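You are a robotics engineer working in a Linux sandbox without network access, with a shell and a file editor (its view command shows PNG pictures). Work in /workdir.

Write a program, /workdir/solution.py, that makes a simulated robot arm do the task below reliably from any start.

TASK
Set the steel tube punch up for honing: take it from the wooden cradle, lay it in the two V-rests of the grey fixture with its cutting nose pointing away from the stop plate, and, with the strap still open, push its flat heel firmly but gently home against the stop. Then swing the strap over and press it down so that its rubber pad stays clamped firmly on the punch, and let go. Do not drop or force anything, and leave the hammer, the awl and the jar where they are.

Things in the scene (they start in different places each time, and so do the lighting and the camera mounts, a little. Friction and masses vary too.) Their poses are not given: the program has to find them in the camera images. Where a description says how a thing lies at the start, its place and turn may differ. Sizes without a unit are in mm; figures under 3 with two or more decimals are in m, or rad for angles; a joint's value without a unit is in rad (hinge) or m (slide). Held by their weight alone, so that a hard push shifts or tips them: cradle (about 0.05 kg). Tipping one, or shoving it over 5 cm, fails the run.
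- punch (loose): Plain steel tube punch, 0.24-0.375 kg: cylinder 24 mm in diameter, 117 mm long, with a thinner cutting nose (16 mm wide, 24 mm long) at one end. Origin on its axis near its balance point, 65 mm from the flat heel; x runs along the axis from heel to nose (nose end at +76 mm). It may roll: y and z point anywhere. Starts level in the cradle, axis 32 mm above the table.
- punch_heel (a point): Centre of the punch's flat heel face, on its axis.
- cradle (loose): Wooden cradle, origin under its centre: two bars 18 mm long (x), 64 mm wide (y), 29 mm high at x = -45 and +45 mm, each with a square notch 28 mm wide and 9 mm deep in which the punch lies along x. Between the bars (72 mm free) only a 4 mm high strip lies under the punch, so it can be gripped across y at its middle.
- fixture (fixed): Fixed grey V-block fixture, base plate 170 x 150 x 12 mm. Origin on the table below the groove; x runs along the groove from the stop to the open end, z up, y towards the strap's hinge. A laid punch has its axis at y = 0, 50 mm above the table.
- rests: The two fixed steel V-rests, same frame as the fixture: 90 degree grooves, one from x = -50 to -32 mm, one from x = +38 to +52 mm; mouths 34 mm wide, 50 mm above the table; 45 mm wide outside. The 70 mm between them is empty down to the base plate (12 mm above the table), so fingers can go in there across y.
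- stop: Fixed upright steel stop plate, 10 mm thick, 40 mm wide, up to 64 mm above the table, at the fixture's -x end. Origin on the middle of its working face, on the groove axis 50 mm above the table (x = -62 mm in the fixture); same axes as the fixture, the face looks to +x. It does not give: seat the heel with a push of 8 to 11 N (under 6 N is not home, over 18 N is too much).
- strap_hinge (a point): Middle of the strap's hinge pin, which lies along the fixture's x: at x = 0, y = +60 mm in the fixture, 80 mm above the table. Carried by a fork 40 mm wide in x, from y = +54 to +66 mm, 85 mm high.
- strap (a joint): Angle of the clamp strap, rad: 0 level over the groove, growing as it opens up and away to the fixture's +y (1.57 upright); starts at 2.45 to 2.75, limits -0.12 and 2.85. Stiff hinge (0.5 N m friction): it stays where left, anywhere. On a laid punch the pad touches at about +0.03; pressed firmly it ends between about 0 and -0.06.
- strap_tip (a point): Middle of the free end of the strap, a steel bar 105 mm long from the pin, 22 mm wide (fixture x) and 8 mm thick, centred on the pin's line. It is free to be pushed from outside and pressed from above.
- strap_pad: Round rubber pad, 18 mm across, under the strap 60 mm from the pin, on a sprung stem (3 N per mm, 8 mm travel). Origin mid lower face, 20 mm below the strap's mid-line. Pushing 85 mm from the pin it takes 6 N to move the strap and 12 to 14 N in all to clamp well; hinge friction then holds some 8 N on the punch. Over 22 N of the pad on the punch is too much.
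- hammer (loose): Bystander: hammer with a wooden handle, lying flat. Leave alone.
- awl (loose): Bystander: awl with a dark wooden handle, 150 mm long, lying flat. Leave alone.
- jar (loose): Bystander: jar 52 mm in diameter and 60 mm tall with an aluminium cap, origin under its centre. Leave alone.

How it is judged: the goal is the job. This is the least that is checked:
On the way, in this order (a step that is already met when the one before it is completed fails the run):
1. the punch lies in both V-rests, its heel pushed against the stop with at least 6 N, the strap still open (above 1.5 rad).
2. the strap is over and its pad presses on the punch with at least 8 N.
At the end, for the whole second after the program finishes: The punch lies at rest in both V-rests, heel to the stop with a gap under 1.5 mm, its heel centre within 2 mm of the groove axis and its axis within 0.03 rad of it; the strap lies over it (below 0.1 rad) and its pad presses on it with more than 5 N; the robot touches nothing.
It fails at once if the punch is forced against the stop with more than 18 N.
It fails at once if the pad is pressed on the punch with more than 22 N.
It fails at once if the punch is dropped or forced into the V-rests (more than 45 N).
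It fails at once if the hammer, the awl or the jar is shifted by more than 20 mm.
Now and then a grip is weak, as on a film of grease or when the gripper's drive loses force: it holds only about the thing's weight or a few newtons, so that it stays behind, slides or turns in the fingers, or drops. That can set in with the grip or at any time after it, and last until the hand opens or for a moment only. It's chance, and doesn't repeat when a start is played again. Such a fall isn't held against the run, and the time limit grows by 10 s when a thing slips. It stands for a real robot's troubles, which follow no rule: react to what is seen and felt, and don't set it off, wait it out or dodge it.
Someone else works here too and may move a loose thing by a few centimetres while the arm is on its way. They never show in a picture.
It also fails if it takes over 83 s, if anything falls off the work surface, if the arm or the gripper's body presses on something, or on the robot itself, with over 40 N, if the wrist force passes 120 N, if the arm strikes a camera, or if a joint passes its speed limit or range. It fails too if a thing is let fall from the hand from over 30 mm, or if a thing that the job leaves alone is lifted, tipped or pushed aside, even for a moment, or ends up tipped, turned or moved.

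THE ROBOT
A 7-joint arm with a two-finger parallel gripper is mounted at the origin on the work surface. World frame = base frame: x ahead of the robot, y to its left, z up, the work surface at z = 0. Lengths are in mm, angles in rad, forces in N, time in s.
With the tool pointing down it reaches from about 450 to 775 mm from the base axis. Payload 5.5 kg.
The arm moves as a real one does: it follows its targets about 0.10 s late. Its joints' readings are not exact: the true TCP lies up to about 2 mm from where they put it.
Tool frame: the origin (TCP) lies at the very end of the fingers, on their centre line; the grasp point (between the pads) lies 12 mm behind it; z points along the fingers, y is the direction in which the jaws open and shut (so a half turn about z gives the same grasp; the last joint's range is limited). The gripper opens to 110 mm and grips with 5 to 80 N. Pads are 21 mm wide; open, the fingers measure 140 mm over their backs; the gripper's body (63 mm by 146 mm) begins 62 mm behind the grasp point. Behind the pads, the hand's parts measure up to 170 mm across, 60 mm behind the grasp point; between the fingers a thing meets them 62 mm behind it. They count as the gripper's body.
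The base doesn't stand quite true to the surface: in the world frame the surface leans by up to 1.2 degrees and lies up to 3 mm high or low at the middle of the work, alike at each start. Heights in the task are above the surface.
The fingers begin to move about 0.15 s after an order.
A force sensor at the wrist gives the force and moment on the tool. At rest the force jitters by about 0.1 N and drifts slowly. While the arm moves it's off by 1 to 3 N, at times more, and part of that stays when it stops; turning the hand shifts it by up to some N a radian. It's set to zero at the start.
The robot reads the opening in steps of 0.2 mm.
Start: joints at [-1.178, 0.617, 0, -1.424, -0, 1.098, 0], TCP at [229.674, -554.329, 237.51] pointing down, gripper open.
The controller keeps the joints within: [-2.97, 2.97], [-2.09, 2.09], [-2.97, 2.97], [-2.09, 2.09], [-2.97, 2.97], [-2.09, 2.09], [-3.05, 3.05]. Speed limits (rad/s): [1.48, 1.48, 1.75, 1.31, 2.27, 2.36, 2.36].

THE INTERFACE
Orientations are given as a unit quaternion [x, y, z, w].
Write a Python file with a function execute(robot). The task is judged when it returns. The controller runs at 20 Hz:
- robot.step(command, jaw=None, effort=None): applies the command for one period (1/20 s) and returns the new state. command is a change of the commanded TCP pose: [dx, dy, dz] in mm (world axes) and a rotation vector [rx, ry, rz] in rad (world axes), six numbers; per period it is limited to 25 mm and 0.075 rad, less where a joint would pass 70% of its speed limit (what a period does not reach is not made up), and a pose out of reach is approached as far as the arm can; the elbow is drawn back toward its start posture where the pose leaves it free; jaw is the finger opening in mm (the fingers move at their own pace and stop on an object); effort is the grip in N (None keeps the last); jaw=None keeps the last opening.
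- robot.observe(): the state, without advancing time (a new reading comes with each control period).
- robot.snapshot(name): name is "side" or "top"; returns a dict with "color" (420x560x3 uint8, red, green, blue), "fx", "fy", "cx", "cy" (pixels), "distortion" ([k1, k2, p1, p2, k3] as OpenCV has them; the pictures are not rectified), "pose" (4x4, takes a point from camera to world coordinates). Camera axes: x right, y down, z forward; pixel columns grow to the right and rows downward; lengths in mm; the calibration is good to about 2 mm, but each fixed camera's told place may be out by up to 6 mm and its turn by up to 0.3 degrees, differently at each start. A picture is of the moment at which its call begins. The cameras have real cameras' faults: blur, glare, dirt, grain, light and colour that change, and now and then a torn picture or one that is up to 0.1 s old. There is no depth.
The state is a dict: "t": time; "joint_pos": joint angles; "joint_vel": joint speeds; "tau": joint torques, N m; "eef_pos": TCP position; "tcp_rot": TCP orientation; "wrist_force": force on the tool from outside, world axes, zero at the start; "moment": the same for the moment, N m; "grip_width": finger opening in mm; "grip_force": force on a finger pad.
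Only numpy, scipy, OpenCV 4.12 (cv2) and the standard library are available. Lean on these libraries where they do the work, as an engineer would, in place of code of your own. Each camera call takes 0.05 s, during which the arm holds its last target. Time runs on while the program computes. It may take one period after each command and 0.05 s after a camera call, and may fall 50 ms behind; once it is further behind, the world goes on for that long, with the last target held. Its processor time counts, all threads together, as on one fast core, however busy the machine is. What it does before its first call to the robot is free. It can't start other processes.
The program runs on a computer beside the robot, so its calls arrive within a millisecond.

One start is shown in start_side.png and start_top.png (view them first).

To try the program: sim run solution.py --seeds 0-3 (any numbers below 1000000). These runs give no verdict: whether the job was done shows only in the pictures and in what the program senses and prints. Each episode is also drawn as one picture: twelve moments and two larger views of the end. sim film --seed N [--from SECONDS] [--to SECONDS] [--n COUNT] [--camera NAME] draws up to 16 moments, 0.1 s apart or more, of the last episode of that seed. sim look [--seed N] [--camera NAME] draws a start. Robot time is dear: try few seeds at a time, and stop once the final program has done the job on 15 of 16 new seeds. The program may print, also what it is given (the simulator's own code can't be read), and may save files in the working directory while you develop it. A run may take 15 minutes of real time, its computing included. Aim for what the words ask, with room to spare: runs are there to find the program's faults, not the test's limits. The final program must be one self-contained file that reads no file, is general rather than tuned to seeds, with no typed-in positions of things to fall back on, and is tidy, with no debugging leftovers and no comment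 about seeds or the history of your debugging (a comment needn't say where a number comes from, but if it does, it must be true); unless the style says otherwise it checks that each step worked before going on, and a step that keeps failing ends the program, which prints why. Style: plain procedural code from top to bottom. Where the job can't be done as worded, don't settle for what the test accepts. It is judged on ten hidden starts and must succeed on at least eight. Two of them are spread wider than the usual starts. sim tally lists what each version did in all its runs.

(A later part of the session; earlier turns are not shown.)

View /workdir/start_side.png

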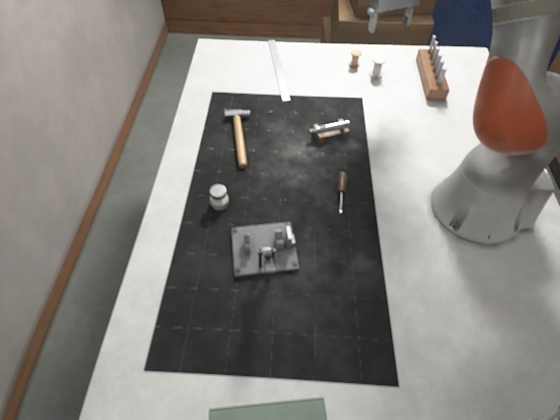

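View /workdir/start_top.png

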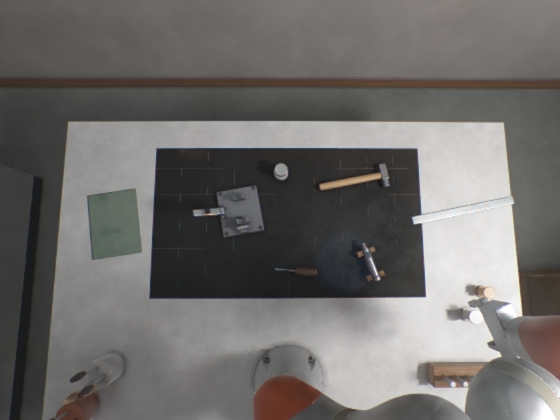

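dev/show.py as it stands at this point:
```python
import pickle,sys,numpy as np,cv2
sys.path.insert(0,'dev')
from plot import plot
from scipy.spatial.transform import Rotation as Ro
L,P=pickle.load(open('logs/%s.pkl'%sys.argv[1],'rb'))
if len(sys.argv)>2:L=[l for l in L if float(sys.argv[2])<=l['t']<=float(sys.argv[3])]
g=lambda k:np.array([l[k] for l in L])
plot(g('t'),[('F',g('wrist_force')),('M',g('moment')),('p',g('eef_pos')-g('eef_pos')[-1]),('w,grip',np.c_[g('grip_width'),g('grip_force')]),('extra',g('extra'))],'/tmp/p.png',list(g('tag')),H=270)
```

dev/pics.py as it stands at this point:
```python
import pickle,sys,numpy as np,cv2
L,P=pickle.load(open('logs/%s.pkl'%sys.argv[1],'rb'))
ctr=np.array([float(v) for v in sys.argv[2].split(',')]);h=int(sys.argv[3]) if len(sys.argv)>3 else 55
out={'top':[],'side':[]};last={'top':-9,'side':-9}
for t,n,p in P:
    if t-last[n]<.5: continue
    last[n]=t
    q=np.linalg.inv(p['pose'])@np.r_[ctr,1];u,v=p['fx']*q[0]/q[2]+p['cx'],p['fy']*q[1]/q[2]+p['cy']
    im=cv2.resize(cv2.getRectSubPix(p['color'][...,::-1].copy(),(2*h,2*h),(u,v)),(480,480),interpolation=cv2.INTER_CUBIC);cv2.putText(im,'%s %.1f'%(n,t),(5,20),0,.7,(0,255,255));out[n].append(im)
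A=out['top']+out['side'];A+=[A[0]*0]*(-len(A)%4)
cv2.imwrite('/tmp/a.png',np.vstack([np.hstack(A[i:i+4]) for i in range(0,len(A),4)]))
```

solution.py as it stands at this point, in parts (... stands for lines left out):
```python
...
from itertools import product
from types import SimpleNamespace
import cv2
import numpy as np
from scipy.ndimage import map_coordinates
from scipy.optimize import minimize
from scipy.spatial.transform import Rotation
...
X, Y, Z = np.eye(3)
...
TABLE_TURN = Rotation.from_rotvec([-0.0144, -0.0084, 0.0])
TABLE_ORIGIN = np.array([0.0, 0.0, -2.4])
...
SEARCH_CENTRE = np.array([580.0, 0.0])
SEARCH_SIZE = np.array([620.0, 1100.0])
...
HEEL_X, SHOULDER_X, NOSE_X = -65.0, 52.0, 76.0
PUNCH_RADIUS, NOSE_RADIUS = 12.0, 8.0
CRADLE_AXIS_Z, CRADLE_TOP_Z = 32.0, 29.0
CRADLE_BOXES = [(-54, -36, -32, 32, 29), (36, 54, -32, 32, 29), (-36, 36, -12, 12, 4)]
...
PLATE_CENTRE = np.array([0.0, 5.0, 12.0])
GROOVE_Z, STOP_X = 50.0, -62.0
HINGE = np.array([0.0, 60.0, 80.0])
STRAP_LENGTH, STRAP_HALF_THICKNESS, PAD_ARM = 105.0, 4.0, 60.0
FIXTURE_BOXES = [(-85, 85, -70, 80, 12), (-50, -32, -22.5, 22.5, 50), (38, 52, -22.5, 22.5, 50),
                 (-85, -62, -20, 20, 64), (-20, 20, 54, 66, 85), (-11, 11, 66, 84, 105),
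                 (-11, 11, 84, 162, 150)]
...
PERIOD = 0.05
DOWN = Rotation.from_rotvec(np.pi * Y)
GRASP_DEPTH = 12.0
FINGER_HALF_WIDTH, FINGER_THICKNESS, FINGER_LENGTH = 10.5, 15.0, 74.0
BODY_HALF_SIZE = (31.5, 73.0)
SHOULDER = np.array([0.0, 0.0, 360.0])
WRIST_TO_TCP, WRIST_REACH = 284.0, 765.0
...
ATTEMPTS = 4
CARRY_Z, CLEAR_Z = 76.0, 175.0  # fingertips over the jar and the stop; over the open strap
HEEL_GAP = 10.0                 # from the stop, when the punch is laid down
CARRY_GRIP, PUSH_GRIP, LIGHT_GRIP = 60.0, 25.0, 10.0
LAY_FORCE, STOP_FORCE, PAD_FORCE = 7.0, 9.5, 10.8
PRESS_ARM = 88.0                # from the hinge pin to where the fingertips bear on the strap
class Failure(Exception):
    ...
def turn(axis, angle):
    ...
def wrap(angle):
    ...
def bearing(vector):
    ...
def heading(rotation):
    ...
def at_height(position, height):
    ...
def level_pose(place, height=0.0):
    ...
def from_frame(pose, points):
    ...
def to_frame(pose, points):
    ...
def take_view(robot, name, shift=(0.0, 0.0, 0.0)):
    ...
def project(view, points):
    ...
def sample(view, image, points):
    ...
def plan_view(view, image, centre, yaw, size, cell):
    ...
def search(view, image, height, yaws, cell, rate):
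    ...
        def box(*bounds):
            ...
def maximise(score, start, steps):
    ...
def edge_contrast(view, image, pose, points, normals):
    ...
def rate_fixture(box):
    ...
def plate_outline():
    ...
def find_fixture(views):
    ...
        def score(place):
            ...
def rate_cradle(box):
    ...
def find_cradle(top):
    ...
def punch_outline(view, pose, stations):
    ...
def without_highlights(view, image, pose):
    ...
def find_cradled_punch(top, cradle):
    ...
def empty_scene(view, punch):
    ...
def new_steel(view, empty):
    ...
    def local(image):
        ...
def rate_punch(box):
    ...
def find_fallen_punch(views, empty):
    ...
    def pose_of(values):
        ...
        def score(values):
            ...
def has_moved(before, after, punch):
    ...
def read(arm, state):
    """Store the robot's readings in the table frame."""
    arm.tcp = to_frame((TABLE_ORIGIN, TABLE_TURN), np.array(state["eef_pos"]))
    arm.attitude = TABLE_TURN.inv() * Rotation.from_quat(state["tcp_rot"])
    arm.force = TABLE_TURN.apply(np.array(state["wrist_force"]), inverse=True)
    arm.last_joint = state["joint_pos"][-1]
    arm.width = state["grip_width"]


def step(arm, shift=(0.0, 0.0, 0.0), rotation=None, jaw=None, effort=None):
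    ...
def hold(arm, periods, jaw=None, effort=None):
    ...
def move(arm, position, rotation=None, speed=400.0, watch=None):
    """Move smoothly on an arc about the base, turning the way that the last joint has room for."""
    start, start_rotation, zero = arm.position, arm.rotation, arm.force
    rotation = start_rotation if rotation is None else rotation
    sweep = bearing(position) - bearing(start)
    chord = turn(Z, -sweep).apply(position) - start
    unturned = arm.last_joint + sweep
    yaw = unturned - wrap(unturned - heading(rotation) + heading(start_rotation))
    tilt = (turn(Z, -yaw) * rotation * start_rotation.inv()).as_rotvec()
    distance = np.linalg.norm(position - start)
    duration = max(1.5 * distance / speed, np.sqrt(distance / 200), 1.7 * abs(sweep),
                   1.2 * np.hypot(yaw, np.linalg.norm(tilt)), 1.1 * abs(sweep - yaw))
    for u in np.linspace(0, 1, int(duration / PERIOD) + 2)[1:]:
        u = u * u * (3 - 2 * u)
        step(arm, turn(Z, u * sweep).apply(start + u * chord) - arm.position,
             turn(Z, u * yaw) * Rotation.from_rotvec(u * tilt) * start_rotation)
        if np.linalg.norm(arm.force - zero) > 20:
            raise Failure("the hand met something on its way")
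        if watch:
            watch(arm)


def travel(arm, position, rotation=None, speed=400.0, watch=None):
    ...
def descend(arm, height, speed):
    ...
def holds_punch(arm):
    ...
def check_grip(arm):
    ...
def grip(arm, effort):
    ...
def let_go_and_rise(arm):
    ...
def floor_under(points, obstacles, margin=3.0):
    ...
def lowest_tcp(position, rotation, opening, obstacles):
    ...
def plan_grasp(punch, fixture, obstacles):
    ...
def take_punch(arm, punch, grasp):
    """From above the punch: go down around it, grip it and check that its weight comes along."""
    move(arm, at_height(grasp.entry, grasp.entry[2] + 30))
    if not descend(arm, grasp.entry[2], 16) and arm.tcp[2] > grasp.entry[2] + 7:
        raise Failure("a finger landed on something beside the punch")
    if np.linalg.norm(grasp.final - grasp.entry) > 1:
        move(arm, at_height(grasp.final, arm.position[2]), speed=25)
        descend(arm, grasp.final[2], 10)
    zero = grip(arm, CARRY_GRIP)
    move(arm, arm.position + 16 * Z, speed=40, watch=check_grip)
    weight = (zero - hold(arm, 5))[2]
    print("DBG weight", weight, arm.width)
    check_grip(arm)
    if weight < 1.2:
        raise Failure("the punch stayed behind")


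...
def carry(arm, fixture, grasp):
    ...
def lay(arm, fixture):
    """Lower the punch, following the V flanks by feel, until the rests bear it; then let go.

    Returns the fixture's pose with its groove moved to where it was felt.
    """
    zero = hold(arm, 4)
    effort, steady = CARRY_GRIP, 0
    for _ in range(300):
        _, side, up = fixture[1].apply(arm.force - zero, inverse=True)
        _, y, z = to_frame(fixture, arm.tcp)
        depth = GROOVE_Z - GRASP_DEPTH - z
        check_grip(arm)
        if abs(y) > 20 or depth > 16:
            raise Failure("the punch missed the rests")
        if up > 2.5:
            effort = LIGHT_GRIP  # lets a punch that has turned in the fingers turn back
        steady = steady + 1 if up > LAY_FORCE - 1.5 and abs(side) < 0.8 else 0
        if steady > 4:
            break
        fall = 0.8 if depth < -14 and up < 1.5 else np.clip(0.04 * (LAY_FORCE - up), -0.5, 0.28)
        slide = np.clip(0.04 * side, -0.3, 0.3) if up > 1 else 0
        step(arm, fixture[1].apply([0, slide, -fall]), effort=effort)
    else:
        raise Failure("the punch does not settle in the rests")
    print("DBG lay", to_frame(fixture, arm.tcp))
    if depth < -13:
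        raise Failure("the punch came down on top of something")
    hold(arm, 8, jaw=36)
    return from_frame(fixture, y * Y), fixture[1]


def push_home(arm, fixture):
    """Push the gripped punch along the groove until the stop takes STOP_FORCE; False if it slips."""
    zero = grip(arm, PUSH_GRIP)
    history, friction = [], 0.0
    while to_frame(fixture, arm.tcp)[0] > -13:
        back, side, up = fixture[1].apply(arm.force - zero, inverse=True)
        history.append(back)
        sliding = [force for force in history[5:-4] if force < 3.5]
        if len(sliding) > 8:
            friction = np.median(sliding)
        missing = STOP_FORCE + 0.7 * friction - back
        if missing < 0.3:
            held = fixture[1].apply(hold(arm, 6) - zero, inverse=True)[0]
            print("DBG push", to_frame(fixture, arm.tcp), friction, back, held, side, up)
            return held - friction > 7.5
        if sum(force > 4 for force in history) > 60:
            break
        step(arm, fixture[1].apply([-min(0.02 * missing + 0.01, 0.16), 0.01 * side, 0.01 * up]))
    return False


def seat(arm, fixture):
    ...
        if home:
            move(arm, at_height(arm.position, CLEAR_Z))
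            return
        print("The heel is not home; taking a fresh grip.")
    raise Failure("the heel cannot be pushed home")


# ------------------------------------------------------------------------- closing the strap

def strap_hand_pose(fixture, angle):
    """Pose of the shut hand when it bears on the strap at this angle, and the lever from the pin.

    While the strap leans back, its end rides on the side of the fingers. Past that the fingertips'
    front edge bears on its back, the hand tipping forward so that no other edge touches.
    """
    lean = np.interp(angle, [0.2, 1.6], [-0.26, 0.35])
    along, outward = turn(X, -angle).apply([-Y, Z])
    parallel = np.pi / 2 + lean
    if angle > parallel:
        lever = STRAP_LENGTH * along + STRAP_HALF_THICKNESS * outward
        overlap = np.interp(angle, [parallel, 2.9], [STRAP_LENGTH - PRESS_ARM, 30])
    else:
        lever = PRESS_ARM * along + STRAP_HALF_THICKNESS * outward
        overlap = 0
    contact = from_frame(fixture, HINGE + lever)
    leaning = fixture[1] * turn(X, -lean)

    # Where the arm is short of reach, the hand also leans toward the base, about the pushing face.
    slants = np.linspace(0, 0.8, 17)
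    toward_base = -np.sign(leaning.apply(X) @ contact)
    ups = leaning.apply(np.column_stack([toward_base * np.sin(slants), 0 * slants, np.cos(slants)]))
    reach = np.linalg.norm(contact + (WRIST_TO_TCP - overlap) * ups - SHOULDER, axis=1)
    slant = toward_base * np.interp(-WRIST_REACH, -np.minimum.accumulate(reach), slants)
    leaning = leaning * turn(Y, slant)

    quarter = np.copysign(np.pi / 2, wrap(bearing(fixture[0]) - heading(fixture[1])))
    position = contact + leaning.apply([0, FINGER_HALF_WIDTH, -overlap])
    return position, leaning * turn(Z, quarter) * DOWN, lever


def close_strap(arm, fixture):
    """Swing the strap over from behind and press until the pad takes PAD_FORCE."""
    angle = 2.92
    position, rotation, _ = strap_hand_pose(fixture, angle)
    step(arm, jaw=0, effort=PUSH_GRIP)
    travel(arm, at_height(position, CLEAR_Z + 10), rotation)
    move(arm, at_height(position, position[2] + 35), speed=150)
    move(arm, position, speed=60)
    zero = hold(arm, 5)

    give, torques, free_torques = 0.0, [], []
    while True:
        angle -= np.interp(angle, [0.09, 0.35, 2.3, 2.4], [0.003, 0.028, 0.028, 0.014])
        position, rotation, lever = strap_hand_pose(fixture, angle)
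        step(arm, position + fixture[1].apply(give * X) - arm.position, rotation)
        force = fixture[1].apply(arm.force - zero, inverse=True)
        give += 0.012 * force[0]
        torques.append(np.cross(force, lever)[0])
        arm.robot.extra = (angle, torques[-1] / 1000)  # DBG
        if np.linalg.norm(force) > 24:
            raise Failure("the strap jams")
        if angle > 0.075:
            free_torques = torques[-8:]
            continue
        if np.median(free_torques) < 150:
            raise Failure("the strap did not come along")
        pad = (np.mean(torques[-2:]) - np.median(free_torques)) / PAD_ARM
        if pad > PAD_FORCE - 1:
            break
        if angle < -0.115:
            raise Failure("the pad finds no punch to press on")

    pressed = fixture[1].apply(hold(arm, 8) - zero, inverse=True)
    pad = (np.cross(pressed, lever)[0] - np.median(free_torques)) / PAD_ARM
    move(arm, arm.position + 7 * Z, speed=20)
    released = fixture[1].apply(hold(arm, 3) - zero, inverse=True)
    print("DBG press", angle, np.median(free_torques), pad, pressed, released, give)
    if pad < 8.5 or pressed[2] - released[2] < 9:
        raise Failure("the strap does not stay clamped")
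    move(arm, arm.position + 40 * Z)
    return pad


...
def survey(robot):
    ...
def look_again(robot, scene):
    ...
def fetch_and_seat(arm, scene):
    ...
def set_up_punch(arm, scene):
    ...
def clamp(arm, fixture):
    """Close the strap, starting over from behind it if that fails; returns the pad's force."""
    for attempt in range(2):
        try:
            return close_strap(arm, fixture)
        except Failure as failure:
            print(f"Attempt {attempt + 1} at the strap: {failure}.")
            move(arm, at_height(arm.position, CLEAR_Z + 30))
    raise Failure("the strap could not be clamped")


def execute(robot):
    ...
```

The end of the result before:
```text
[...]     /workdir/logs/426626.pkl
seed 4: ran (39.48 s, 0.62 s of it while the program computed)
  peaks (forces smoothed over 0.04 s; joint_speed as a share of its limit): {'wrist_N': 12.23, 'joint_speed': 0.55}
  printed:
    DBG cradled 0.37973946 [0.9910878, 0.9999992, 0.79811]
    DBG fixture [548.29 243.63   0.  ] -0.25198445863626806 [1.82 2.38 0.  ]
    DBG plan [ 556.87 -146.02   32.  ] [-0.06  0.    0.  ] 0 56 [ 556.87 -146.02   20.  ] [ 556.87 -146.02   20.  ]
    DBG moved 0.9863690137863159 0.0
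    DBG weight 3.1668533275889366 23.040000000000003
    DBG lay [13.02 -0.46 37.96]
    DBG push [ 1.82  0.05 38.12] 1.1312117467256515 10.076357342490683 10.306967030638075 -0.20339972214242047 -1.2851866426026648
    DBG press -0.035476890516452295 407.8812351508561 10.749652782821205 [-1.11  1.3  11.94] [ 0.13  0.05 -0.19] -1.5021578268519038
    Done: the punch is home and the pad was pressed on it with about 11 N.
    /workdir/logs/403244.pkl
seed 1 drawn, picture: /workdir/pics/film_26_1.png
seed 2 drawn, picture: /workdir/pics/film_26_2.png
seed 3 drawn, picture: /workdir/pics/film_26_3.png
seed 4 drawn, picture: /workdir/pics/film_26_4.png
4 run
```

```bash
cd /workdir; python3 dev/show.py 402215; cp /tmp/p.png /tmp/p1.png; python3 dev/show.py 413604; python3 dev/pics.py 402215 630,230,60 70; cp /tmp/a.png /tmp/a1.png;  python3 dev/pics.py 413604 570,170,60 70; python3 -c "
import cv2,numpy as np
cv2.imwrite('/tmp/a.png',np.vstack([cv2.imread('/tmp/a1.png'),cv2.imread('/tmp/a.png')]))"
```

View /tmp/p1.png

View /tmp/p.png

View /tmp/a.png

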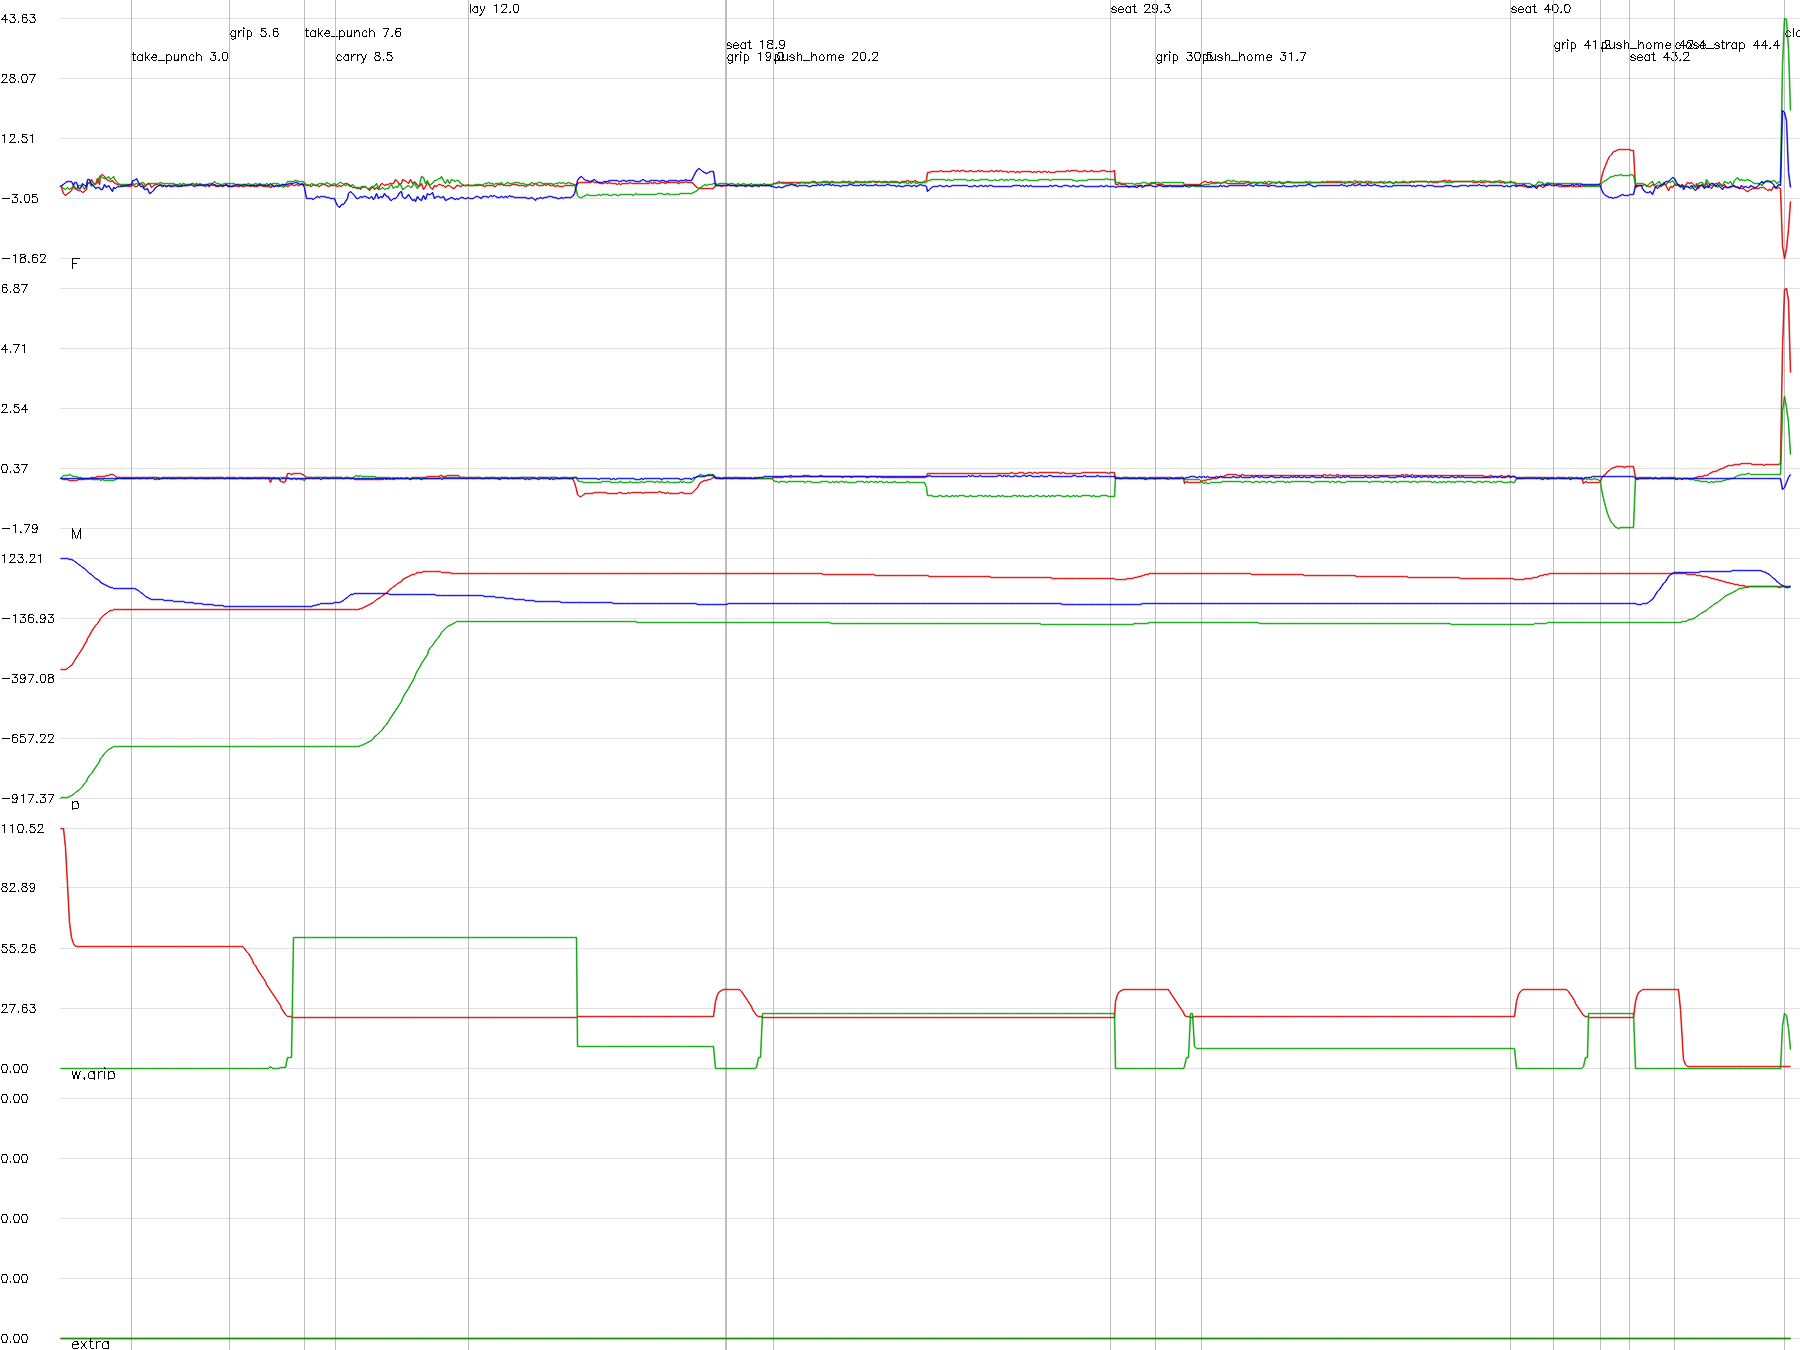

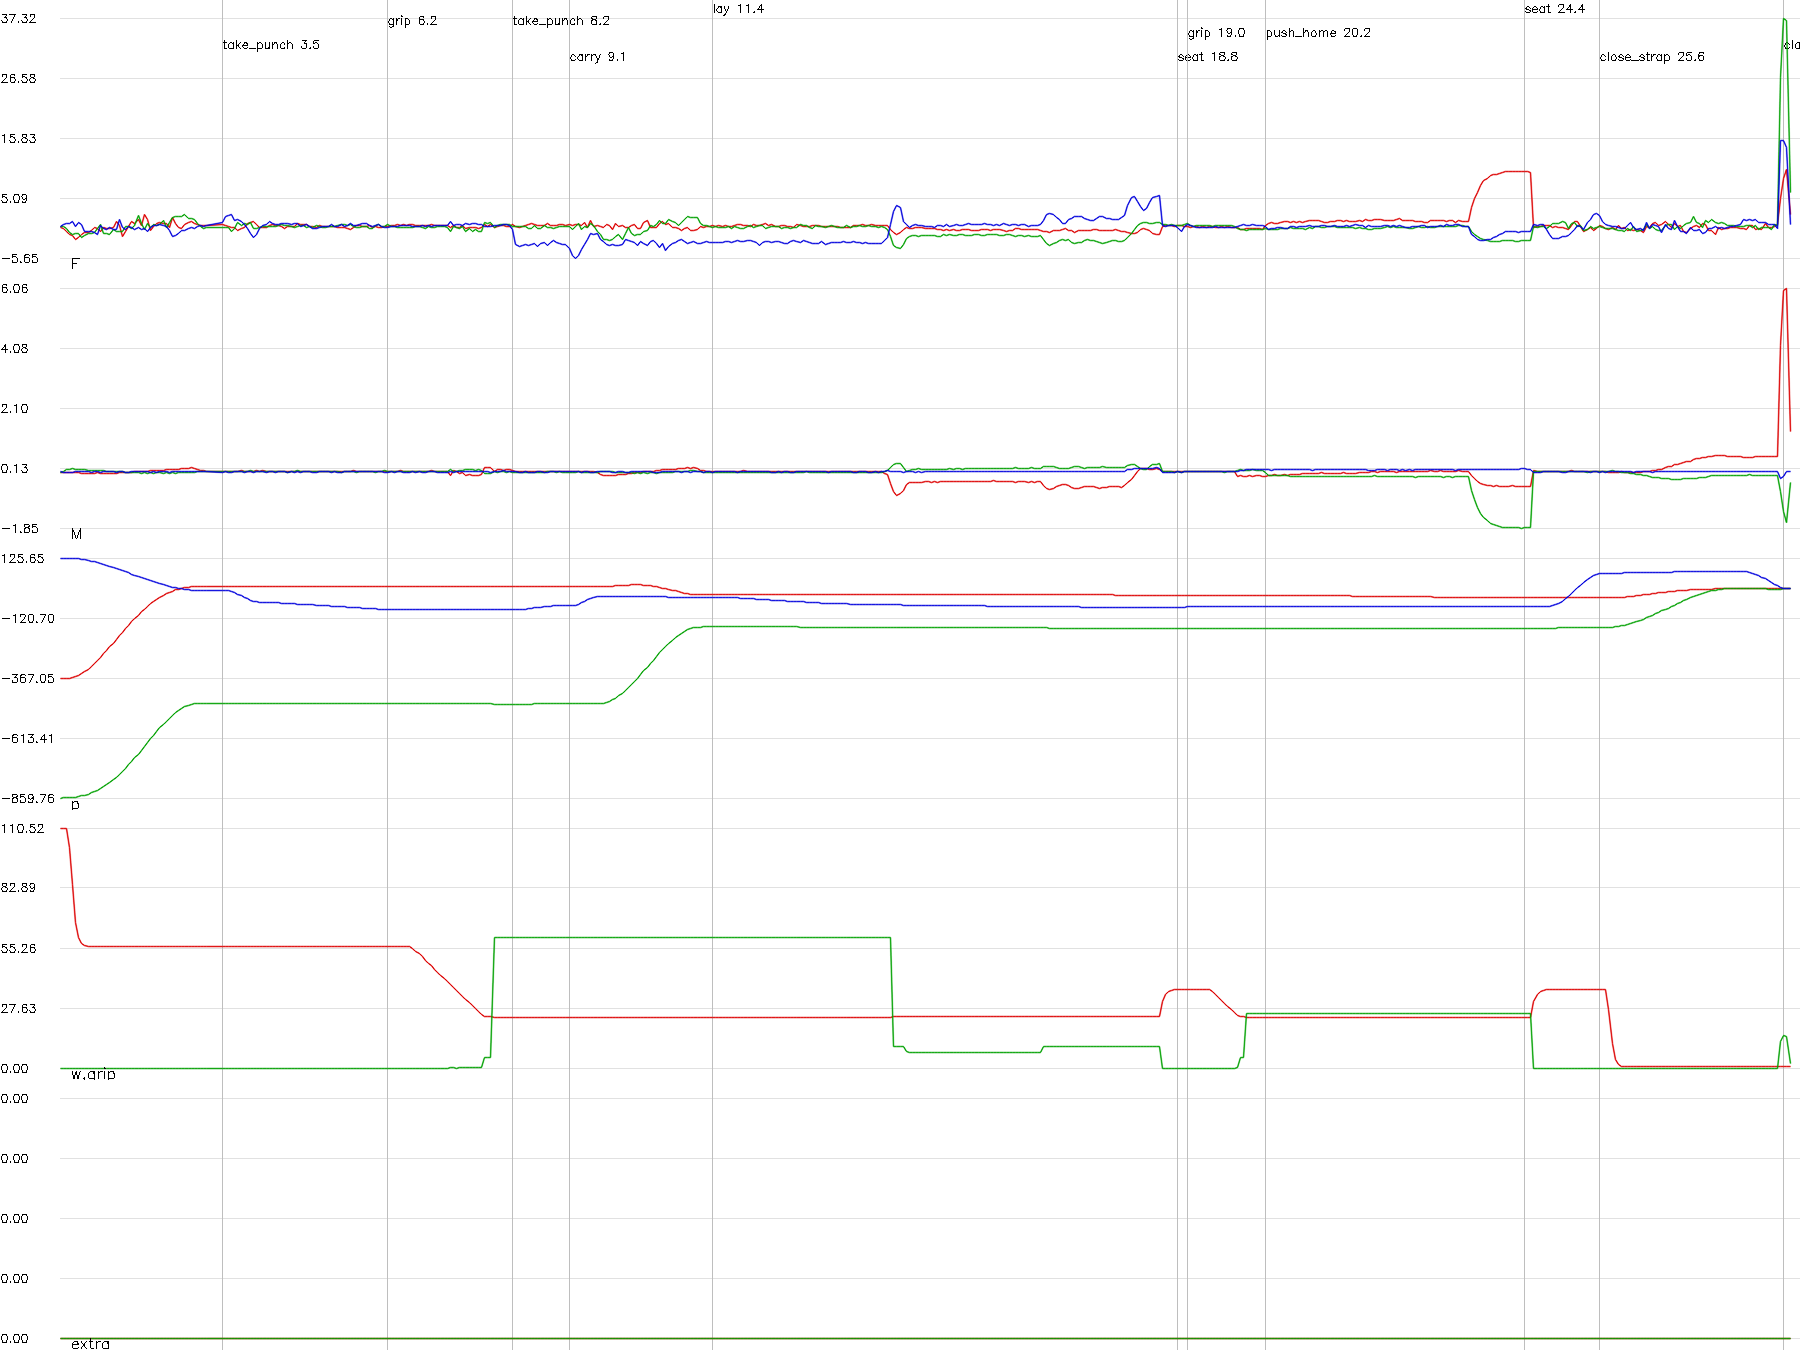

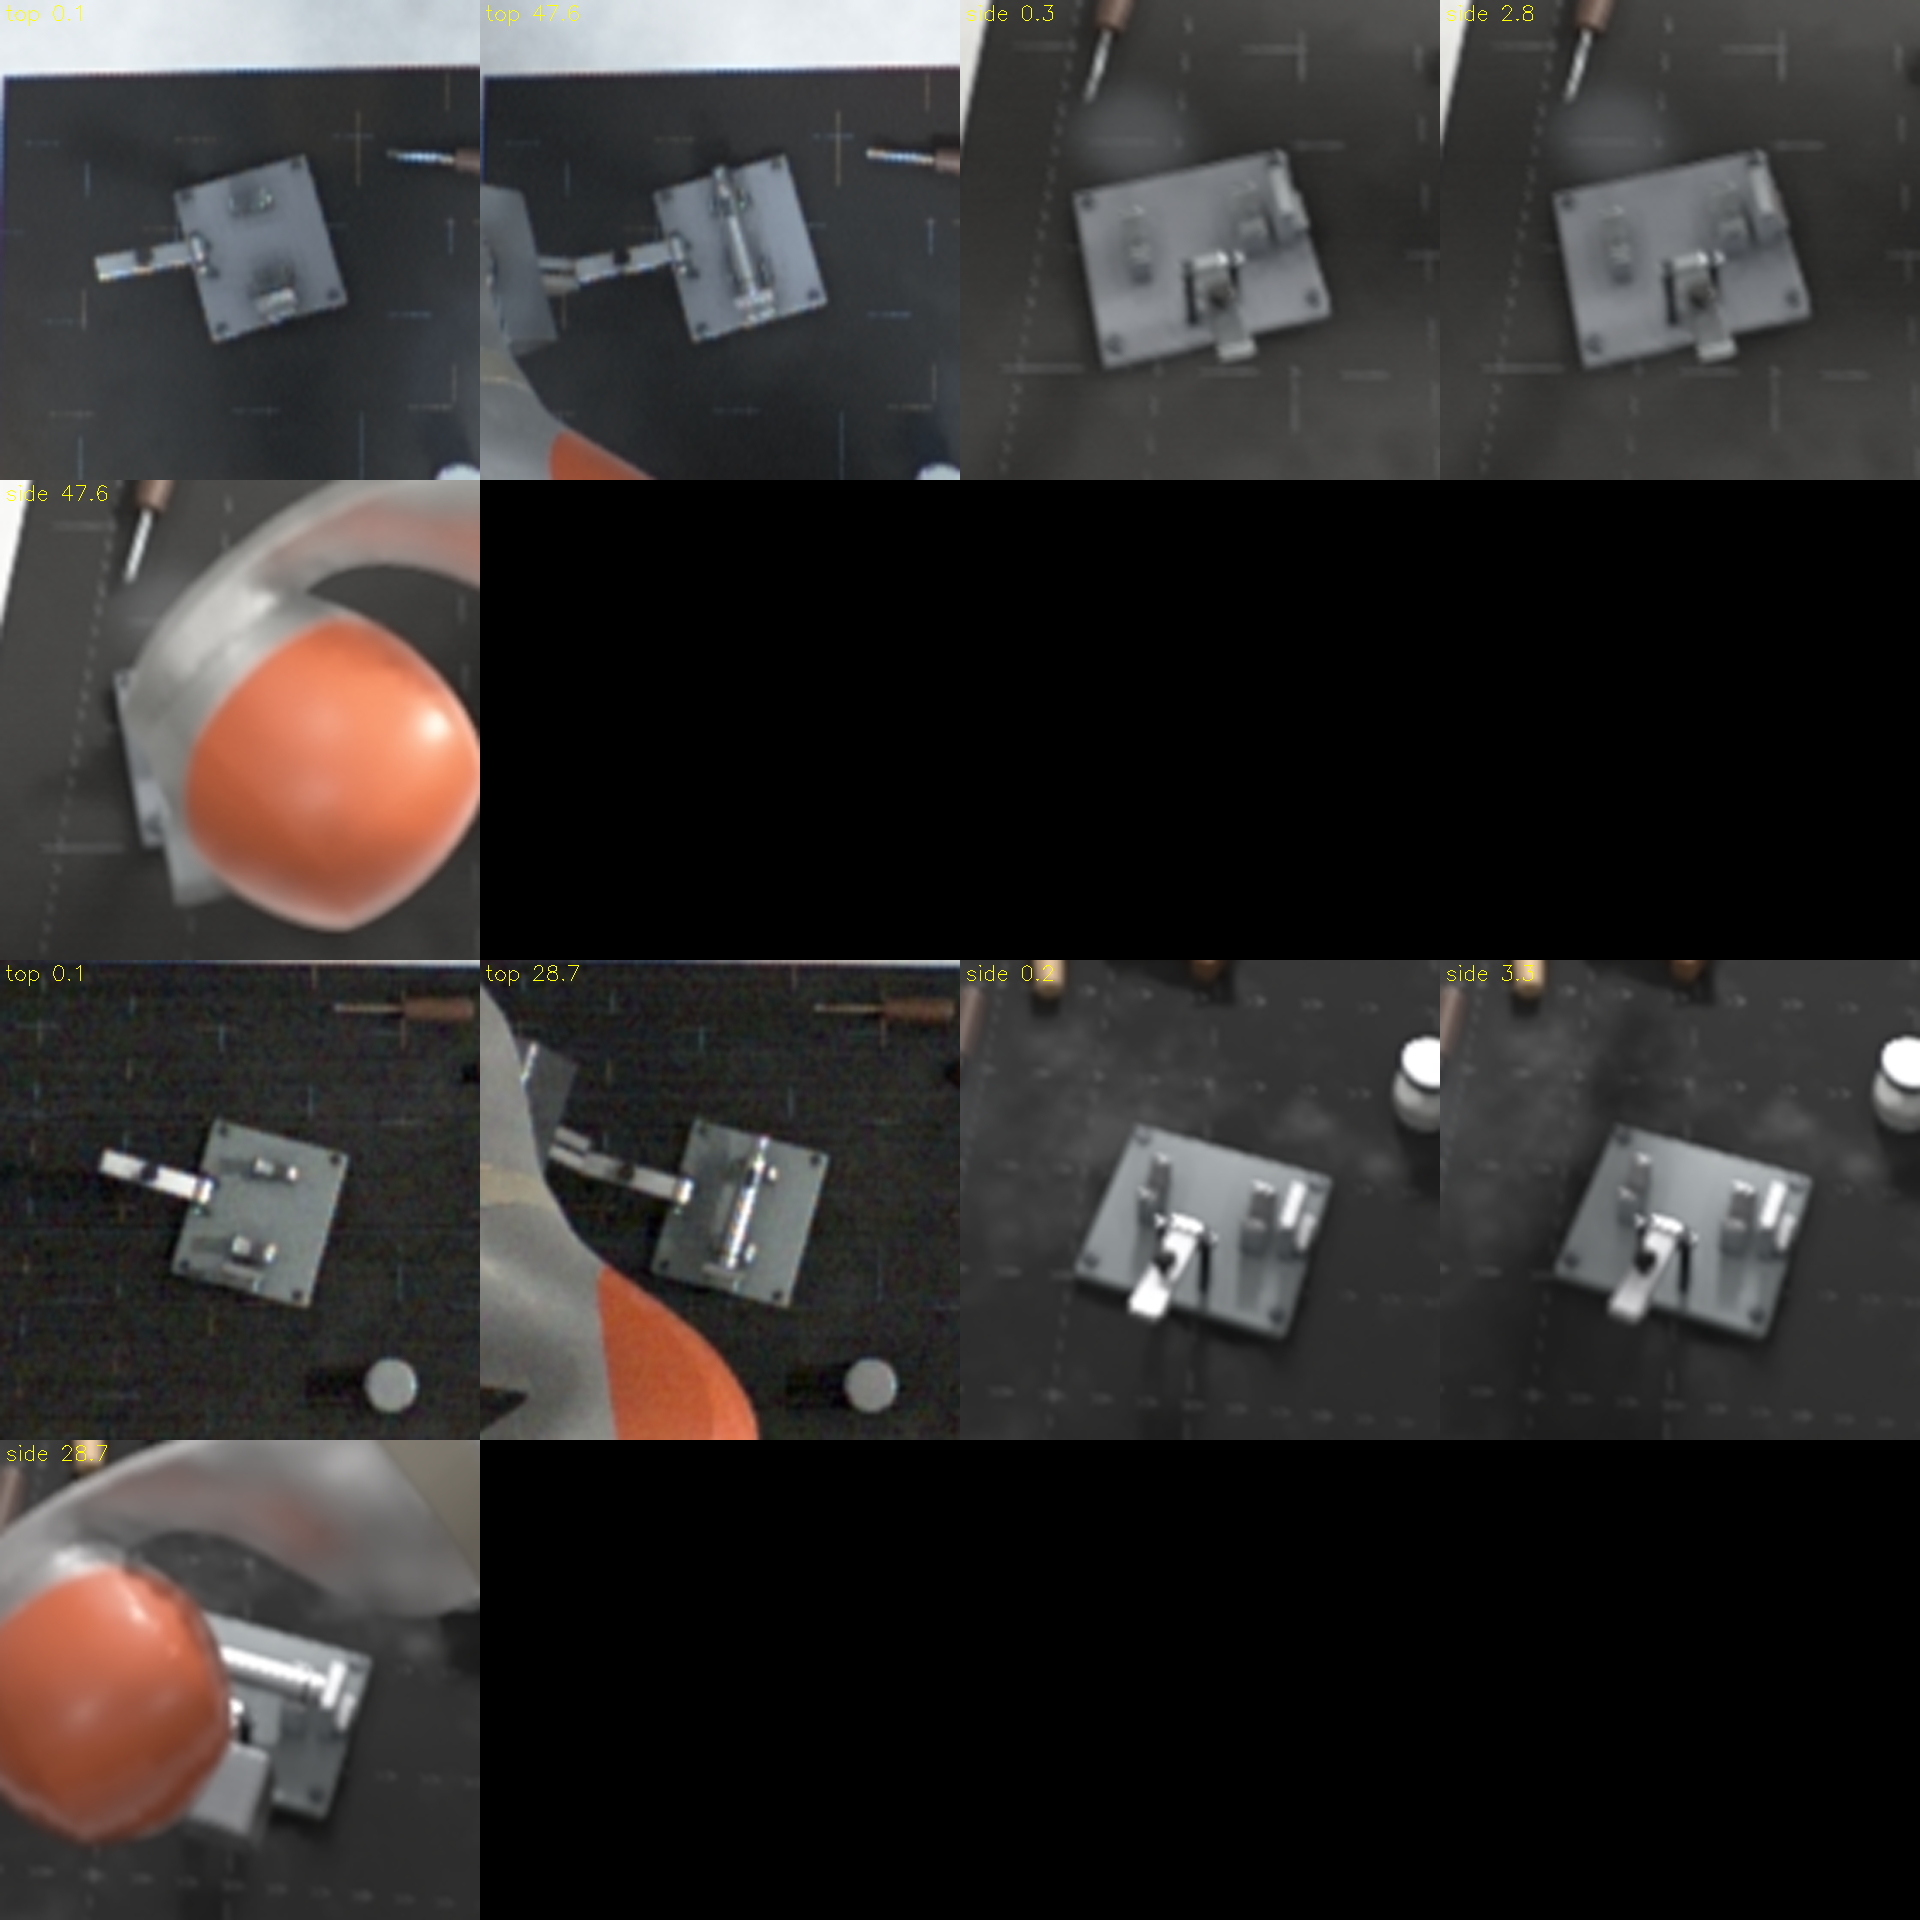

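```bash
cd /workdir; python3 - <<'E'
s=open('solution.py').read()
def rep(a,b):
    global s
    assert s.count(a)==1,a
    s=s.replace(a,b)
rep('def strap_hand_pose(fixture, angle):','def strap_hand_pose(fixture, angle, standoff=0.0):')
rep('contact = from_frame(fixture, HINGE + lever)','contact = from_frame(fixture, HINGE + lever + standoff * Y)')
rep('''    position, rotation, _ = strap_hand_pose(fixture, angle)
    step(arm, jaw=0, effort=PUSH_GRIP)
''','''    position, rotation, _ = strap_hand_pose(fixture, angle, standoff=24)
    step(arm, jaw=0, effort=PUSH_GRIP)
''')
rep('''    move(arm, at_height(position, position[2] + 35), speed=150)
    move(arm, position, speed=60)
''','''    move(arm, position, speed=200)
    move(arm, *strap_hand_pose(fixture, angle)[:2], speed=80)
''')
rep('''        steady = steady + 1 if up > LAY_FORCE - 1.5 and abs(side) < 0.8 else 0
''','''        borne = up > LAY_FORCE - 1.5 or (up > 1.5 and depth > 3)  # a weak grip slides on down
        steady = steady + 1 if borne and abs(side) < 0.8 else 0
''')
i=s.index('def push_home');j=s.index('# ------------------------------------------------------------------------- closing')
s=s[:i]+'''def push_home(arm, fixture, travel_limit):
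    """Grip the laid punch and push it along the groove until the stop takes STOP_FORCE.

    Returns whether that was reached, and whether the stop was felt at all.
    """
    zero = grip(arm, PUSH_GRIP)
    sliding, friction = [], 0.0
    gone, met_at = 0.0, None
    while gone < travel_limit and (met_at is None or gone < met_at + 3):
        back, side, up = fixture[1].apply(arm.force - zero, inverse=True)
        if back < (friction + 1.5 if friction else 3.5):
            met_at = None
            sliding.append(back)
            friction = np.median(sliding[5:]) if len(sliding) > 15 else 0.0
        elif met_at is None:
            met_at = gone
        missing = STOP_FORCE + 0.7 * friction - back
        if missing < 0.3:
            held = fixture[1].apply(hold(arm, 6) - zero, inverse=True)[0]
            print("DBG push", to_frame(fixture, arm.tcp), friction, back, held, side, up)
            return held - friction > 8, True
        if arm.grip_force < PUSH_GRIP / 2:
            break
        advance = min(0.02 * missing + 0.01, 0.16)
        gone += advance
        step(arm, fixture[1].apply([-advance, 0.01 * side, 0.01 * up]))
    return False, met_at is not None


def seat(arm, fixture):
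    """Seat the heel of the laid punch on the stop and leave the open hand above it."""
    travel_limit = 2 * HEEL_GAP
    for _ in range(ATTEMPTS + 1):
        move(arm, from_frame(fixture, [13, 0, GROOVE_Z - GRASP_DEPTH]), speed=50)
        home, felt = push_home(arm, fixture, travel_limit)
        hold(arm, 7, jaw=36)
        if home:
            move(arm, at_height(arm.position, CLEAR_Z))
            return
        print("The grip gave way before the heel was home; taking a fresh grip.")
        travel_limit = HEEL_GAP / 2 if felt else 2 * HEEL_GAP
    raise Failure("the heel cannot be pushed home")


'''+s[j:]
rep('''    arm.width = state["grip_width"]
''','''    arm.width, arm.grip_force = state["grip_width"], state["grip_force"]
''')
rep('''    zero = grip(arm, CARRY_GRIP)
''','''    zero = grip(arm, CARRY_GRIP)
    print("DBG gave", arm.position - grasp.final)
''')
rep('''            move(arm, at_height(arm.position, CLEAR_Z + 30))
''','''            move(arm, at_height(arm.position, CLEAR_Z + 30))
''')
rep('''        if np.linalg.norm(arm.force - zero) > 20:
''','''        if np.linalg.norm(arm.force - zero) > 20 and np.linalg.norm(arm.force) > 15:
            step(arm, arm.tcp - arm.position, arm.attitude)
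''')
open('solution.py','w').write(s)
E
cat solution.py dev/wrap.py > dev/t.py; sim run dev/t.py --seeds 5-10 | grep -v drawn
```

```text
seed 5: ran (38.58 s, 0.28 s of it while the program computed)
  peaks (forces smoothed over 0.04 s; joint_speed as a share of its limit): {'wrist_N': 12.56, 'joint_speed': 0.38}
  printed:
    DBG cradled 0.25321516 [0.98451275, 0.9999987, 0.9999975]
    DBG fixture [578.85  93.92   0.  ] -0.13013790629494257 [0.95 0.83 0.  ]
    DBG plan [ 510.04 -365.28   32.  ] [-0.59  0.    0.  ] 0 56 [ 510.04 -365.28   20.  ] [ 510.04 -365.28   20.  ]
    DBG moved 0.8841733932495117 0.0
    DBG gave [-0.  0.  0.]
    DBG weight 3.1173707351327615 23.040000000000003
    DBG lay [13.04 -1.38 37.94]
    DBG push [ 2.85 -0.13 38.12] 0.9321091405399203 9.981786303188224 9.988892840228562 -0.29241777416577525 -1.636859798767491
    DBG press -0.0384768905164523 411.24798387817634 11.483372865624913 [-1.16 -0.27 12.49] [ 0.1  -0.61 -0.31] -1.1740150635661193
    Done: the punch is home and the pad was pressed on it with about 11 N.
    /workdir/logs/412236.pkl
seed 6: ran (49.69 s, 0.64 s of it while the program computed)
  peaks (forces smoothed over 0.04 s; joint_speed as a share of its limit): {'wrist_N': 12.7, 'joint_speed': 0.39}
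  printed:
    DBG cradled 0.444901 [0.99999857, 0.9999979, 0.99999857]
    DBG fixture [561.81 136.56   0.  ] -0.07543150624865974 [1.96 3.14 0.  ]
    DBG plan [ 519.96 -239.42   32.  ] [0.09 0.   0.  ] 0 56 [ 519.96 -239.42   20.  ] [ 519.96 -239.42   20.  ]
    DBG moved 0.9898080229759216 0.0
    DBG gave [ 0. -0.  0.]
    DBG weight -4.285745367824809 21.42
    Attempt 1 at the punch: the punch slipped out of the fingers.
    DBG cradled 0.4370882 [0.9992469, 0.99999857, 0.99999857]
    DBG plan [ 519.26 -239.72   32.  ] [0.08 0.   0.  ] 0 56 [ 519.26 -239.72   20.  ] [ 519.26 -239.72   20.  ]
    DBG moved 0.9893525838851929 0.0
    DBG gave [0. 0. 0.]
    DBG weight 2.495543245845885 23.040000000000003
    DBG lay [13.05 -0.75 37.96]
    DBG push [ 4.77  0.01 38.09] 0.7275170280439208 9.841511254544585 9.944595610436465 -0.16538254133046956 -1.453495210513695
    DBG press -0.0384768905164523 403.95634528635355 11.441371172376178 [-1.18  2.13 12.36] [ 0.17 -0.03 -0.13] -1.29306527904287
    Done: the punch is home and the pad was pressed on it with about 11 N.
    /workdir/logs/439382.pkl
seed 7: ran (39.08 s, 0.28 s of it while the program computed)
  peaks (forces smoothed over 0.04 s; joint_speed as a share of its limit): {'wrist_N': 12.29, 'joint_speed': 0.51}
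  printed:
    DBG cradled 0.4382952 [0.99517083, 0.9999987, 0.993291]
    DBG fixture [506.06 216.94   0.  ] -0.16194674301752948 [1.56 2.86 0.  ]
    DBG plan [ 495.81 -243.59   32.  ] [-0.15  0.    0.  ] 0 56 [ 495.81 -243.59   20.  ] [ 495.81 -243.59   20.  ]
    DBG moved 0.9968518018722534 0.0
    DBG gave [-0.  0.  0.]
    DBG weight 3.0886262992948965 23.040000000000003
    DBG lay [13.02 -0.33 37.95]
    DBG push [ 5.29  0.12 38.1 ] 0.9383402076745518 10.037583512622879 10.089568231101728 -0.4005830752723181 -1.391943405460944
    DBG press -0.035476890516452295 429.04751754504196 11.05045421323891 [-0.82  1.29 12.38] [ 0.15 -0.17 -0.03] -2.0248986999076717
    Done: the punch is home and the pad was pressed on it with about 11 N.
    /workdir/logs/399131.pkl
seed 8: ran (49.55 s, 0.4 s of it while the program computed)
  peaks (forces smoothed over 0.04 s; joint_speed as a share of its limit): {'wrist_N': 12.34, 'joint_speed': 0.38}
  printed:
    DBG cradled 0.45846874 [0.9999986, 0.999998, 0.9999986]
    DBG fixture [523.39 163.45   0.  ] 0.17065783452287167 [-2.24 -1.88  0.  ]
    DBG plan [ 454.41 -293.67   32.  ] [-0.59  0.    0.  ] 0 56 [ 454.41 -293.67   20.  ] [ 454.41 -293.67   20.  ]
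    DBG moved 0.9914541840553284 0.0
    DBG gave [0.78 1.16 0.  ]
    DBG weight -4.98649885548963 21.42
    Attempt 1 at the punch: the punch slipped out of the fingers.
    DBG cradled 0.4173084 [0.9999986, 0.999998, 0.97596455]
    DBG plan [ 451.95 -295.14   32.  ] [-0.59  0.    0.  ] 0 56 [ 451.95 -295.14   20.  ] [ 451.95 -295.14   20.  ]
    DBG moved 0.9888108968734741 0.0
    DBG gave [0.78 1.16 0.  ]
    DBG weight 2.933008160311518 23.040000000000003
    DBG lay [13.13  4.85 37.97]
    DBG push [ 6.93  0.05 38.08] 1.0730055662040003 9.95531112344267 9.987459987081678 -0.13890914973860496 -1.2868454230625177
    DBG press -0.035476890516452295 439.761118376739 11.297450840408276 [-0.95  1.57 12.67] [ 0.38 -0.18  0.33] -0.7384134561043231
    Done: the punch is home and the pad was pressed on it with about 11 N.
    /workdir/logs/434198.pkl
seed 9: ran (45.09 s, 0.34 s of it while the program computed)
  peaks (forces smoothed over 0.04 s; joint_speed as a share of its limit): {'wrist_N': 12.86, 'joint_speed': 0.63}
  printed:
    DBG cradled 0.41374812 [0.99411553, 0.9999977, 0.9900157]
    DBG fixture [673.3   56.88   0.  ] 0.16992308474700676 [-2.96  5.71  0.  ]
    DBG plan [ 497.17 -150.88   32.  ] [0.44 0.   0.  ] 0 56 [ 497.17 -150.88   20.  ] [ 497.17 -150.88   20.  ]
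    DBG moved 0.9523010849952698 0.0
    DBG gave [ 0.6  -1.27 -0.  ]
    DBG weight 3.5446346270468125 23.040000000000003
    DBG lay [13.02 -7.64 37.96]
    The grip gave way before the heel was home; taking a fresh grip.
    DBG push [13.01  0.04 38.23] 0.0 9.375607620200485 9.520634767063289 -0.31529116214473485 -2.896665729543676
    DBG press -0.0414768905164523 415.4041846881373 11.668129046911508 [-1.29  2.95 12.65] [ 0.23  0.23 -0.25] -1.5060938987711658
    Done: the punch is home and the pad was pressed on it with about 12 N.
    /workdir/logs/412545.pkl
seed 10: ran (39.62 s, 0.27 s of it while the program computed)
  peaks (forces smoothed over 0.04 s; joint_speed as a share of its limit): {'wrist_N': 12.4, 'joint_speed': 0.45}
  printed:
    DBG cradled 0.44200182 [0.9999987, 0.99898857, 0.96182936]
    DBG fixture [630.28  63.19   0.  ] -0.21043563947963004 [-0.39  5.06  0.  ]
    DBG plan [ 424.09 -338.47   32.  ] [0.47 0.   0.  ] 0 56 [ 424.09 -338.47   20.  ] [ 424.09 -338.47   20.  ]
    DBG moved 0.9902132749557495 0.0
    DBG gave [ 0.32 -0.62 -0.  ]
    DBG weight 2.6576435958317584 23.040000000000003
    DBG lay [13.07 -4.64 37.89]
    DBG push [ 3.67 -0.12 38.15] 0.7393252236964503 9.792639349850438 9.996001674297334 -0.08377727788089781 -2.1253953677535073
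    DBG press -0.0384768905164523 425.04589240477503 11.361408134761097 [-1.21  1.5  12.55] [-0.14  0.12 -0.14] -1.4354442173570512
    Done: the punch is home and the pad was pressed on it with about 11 N.
    /workdir/logs/438942.pkl
6 run
```

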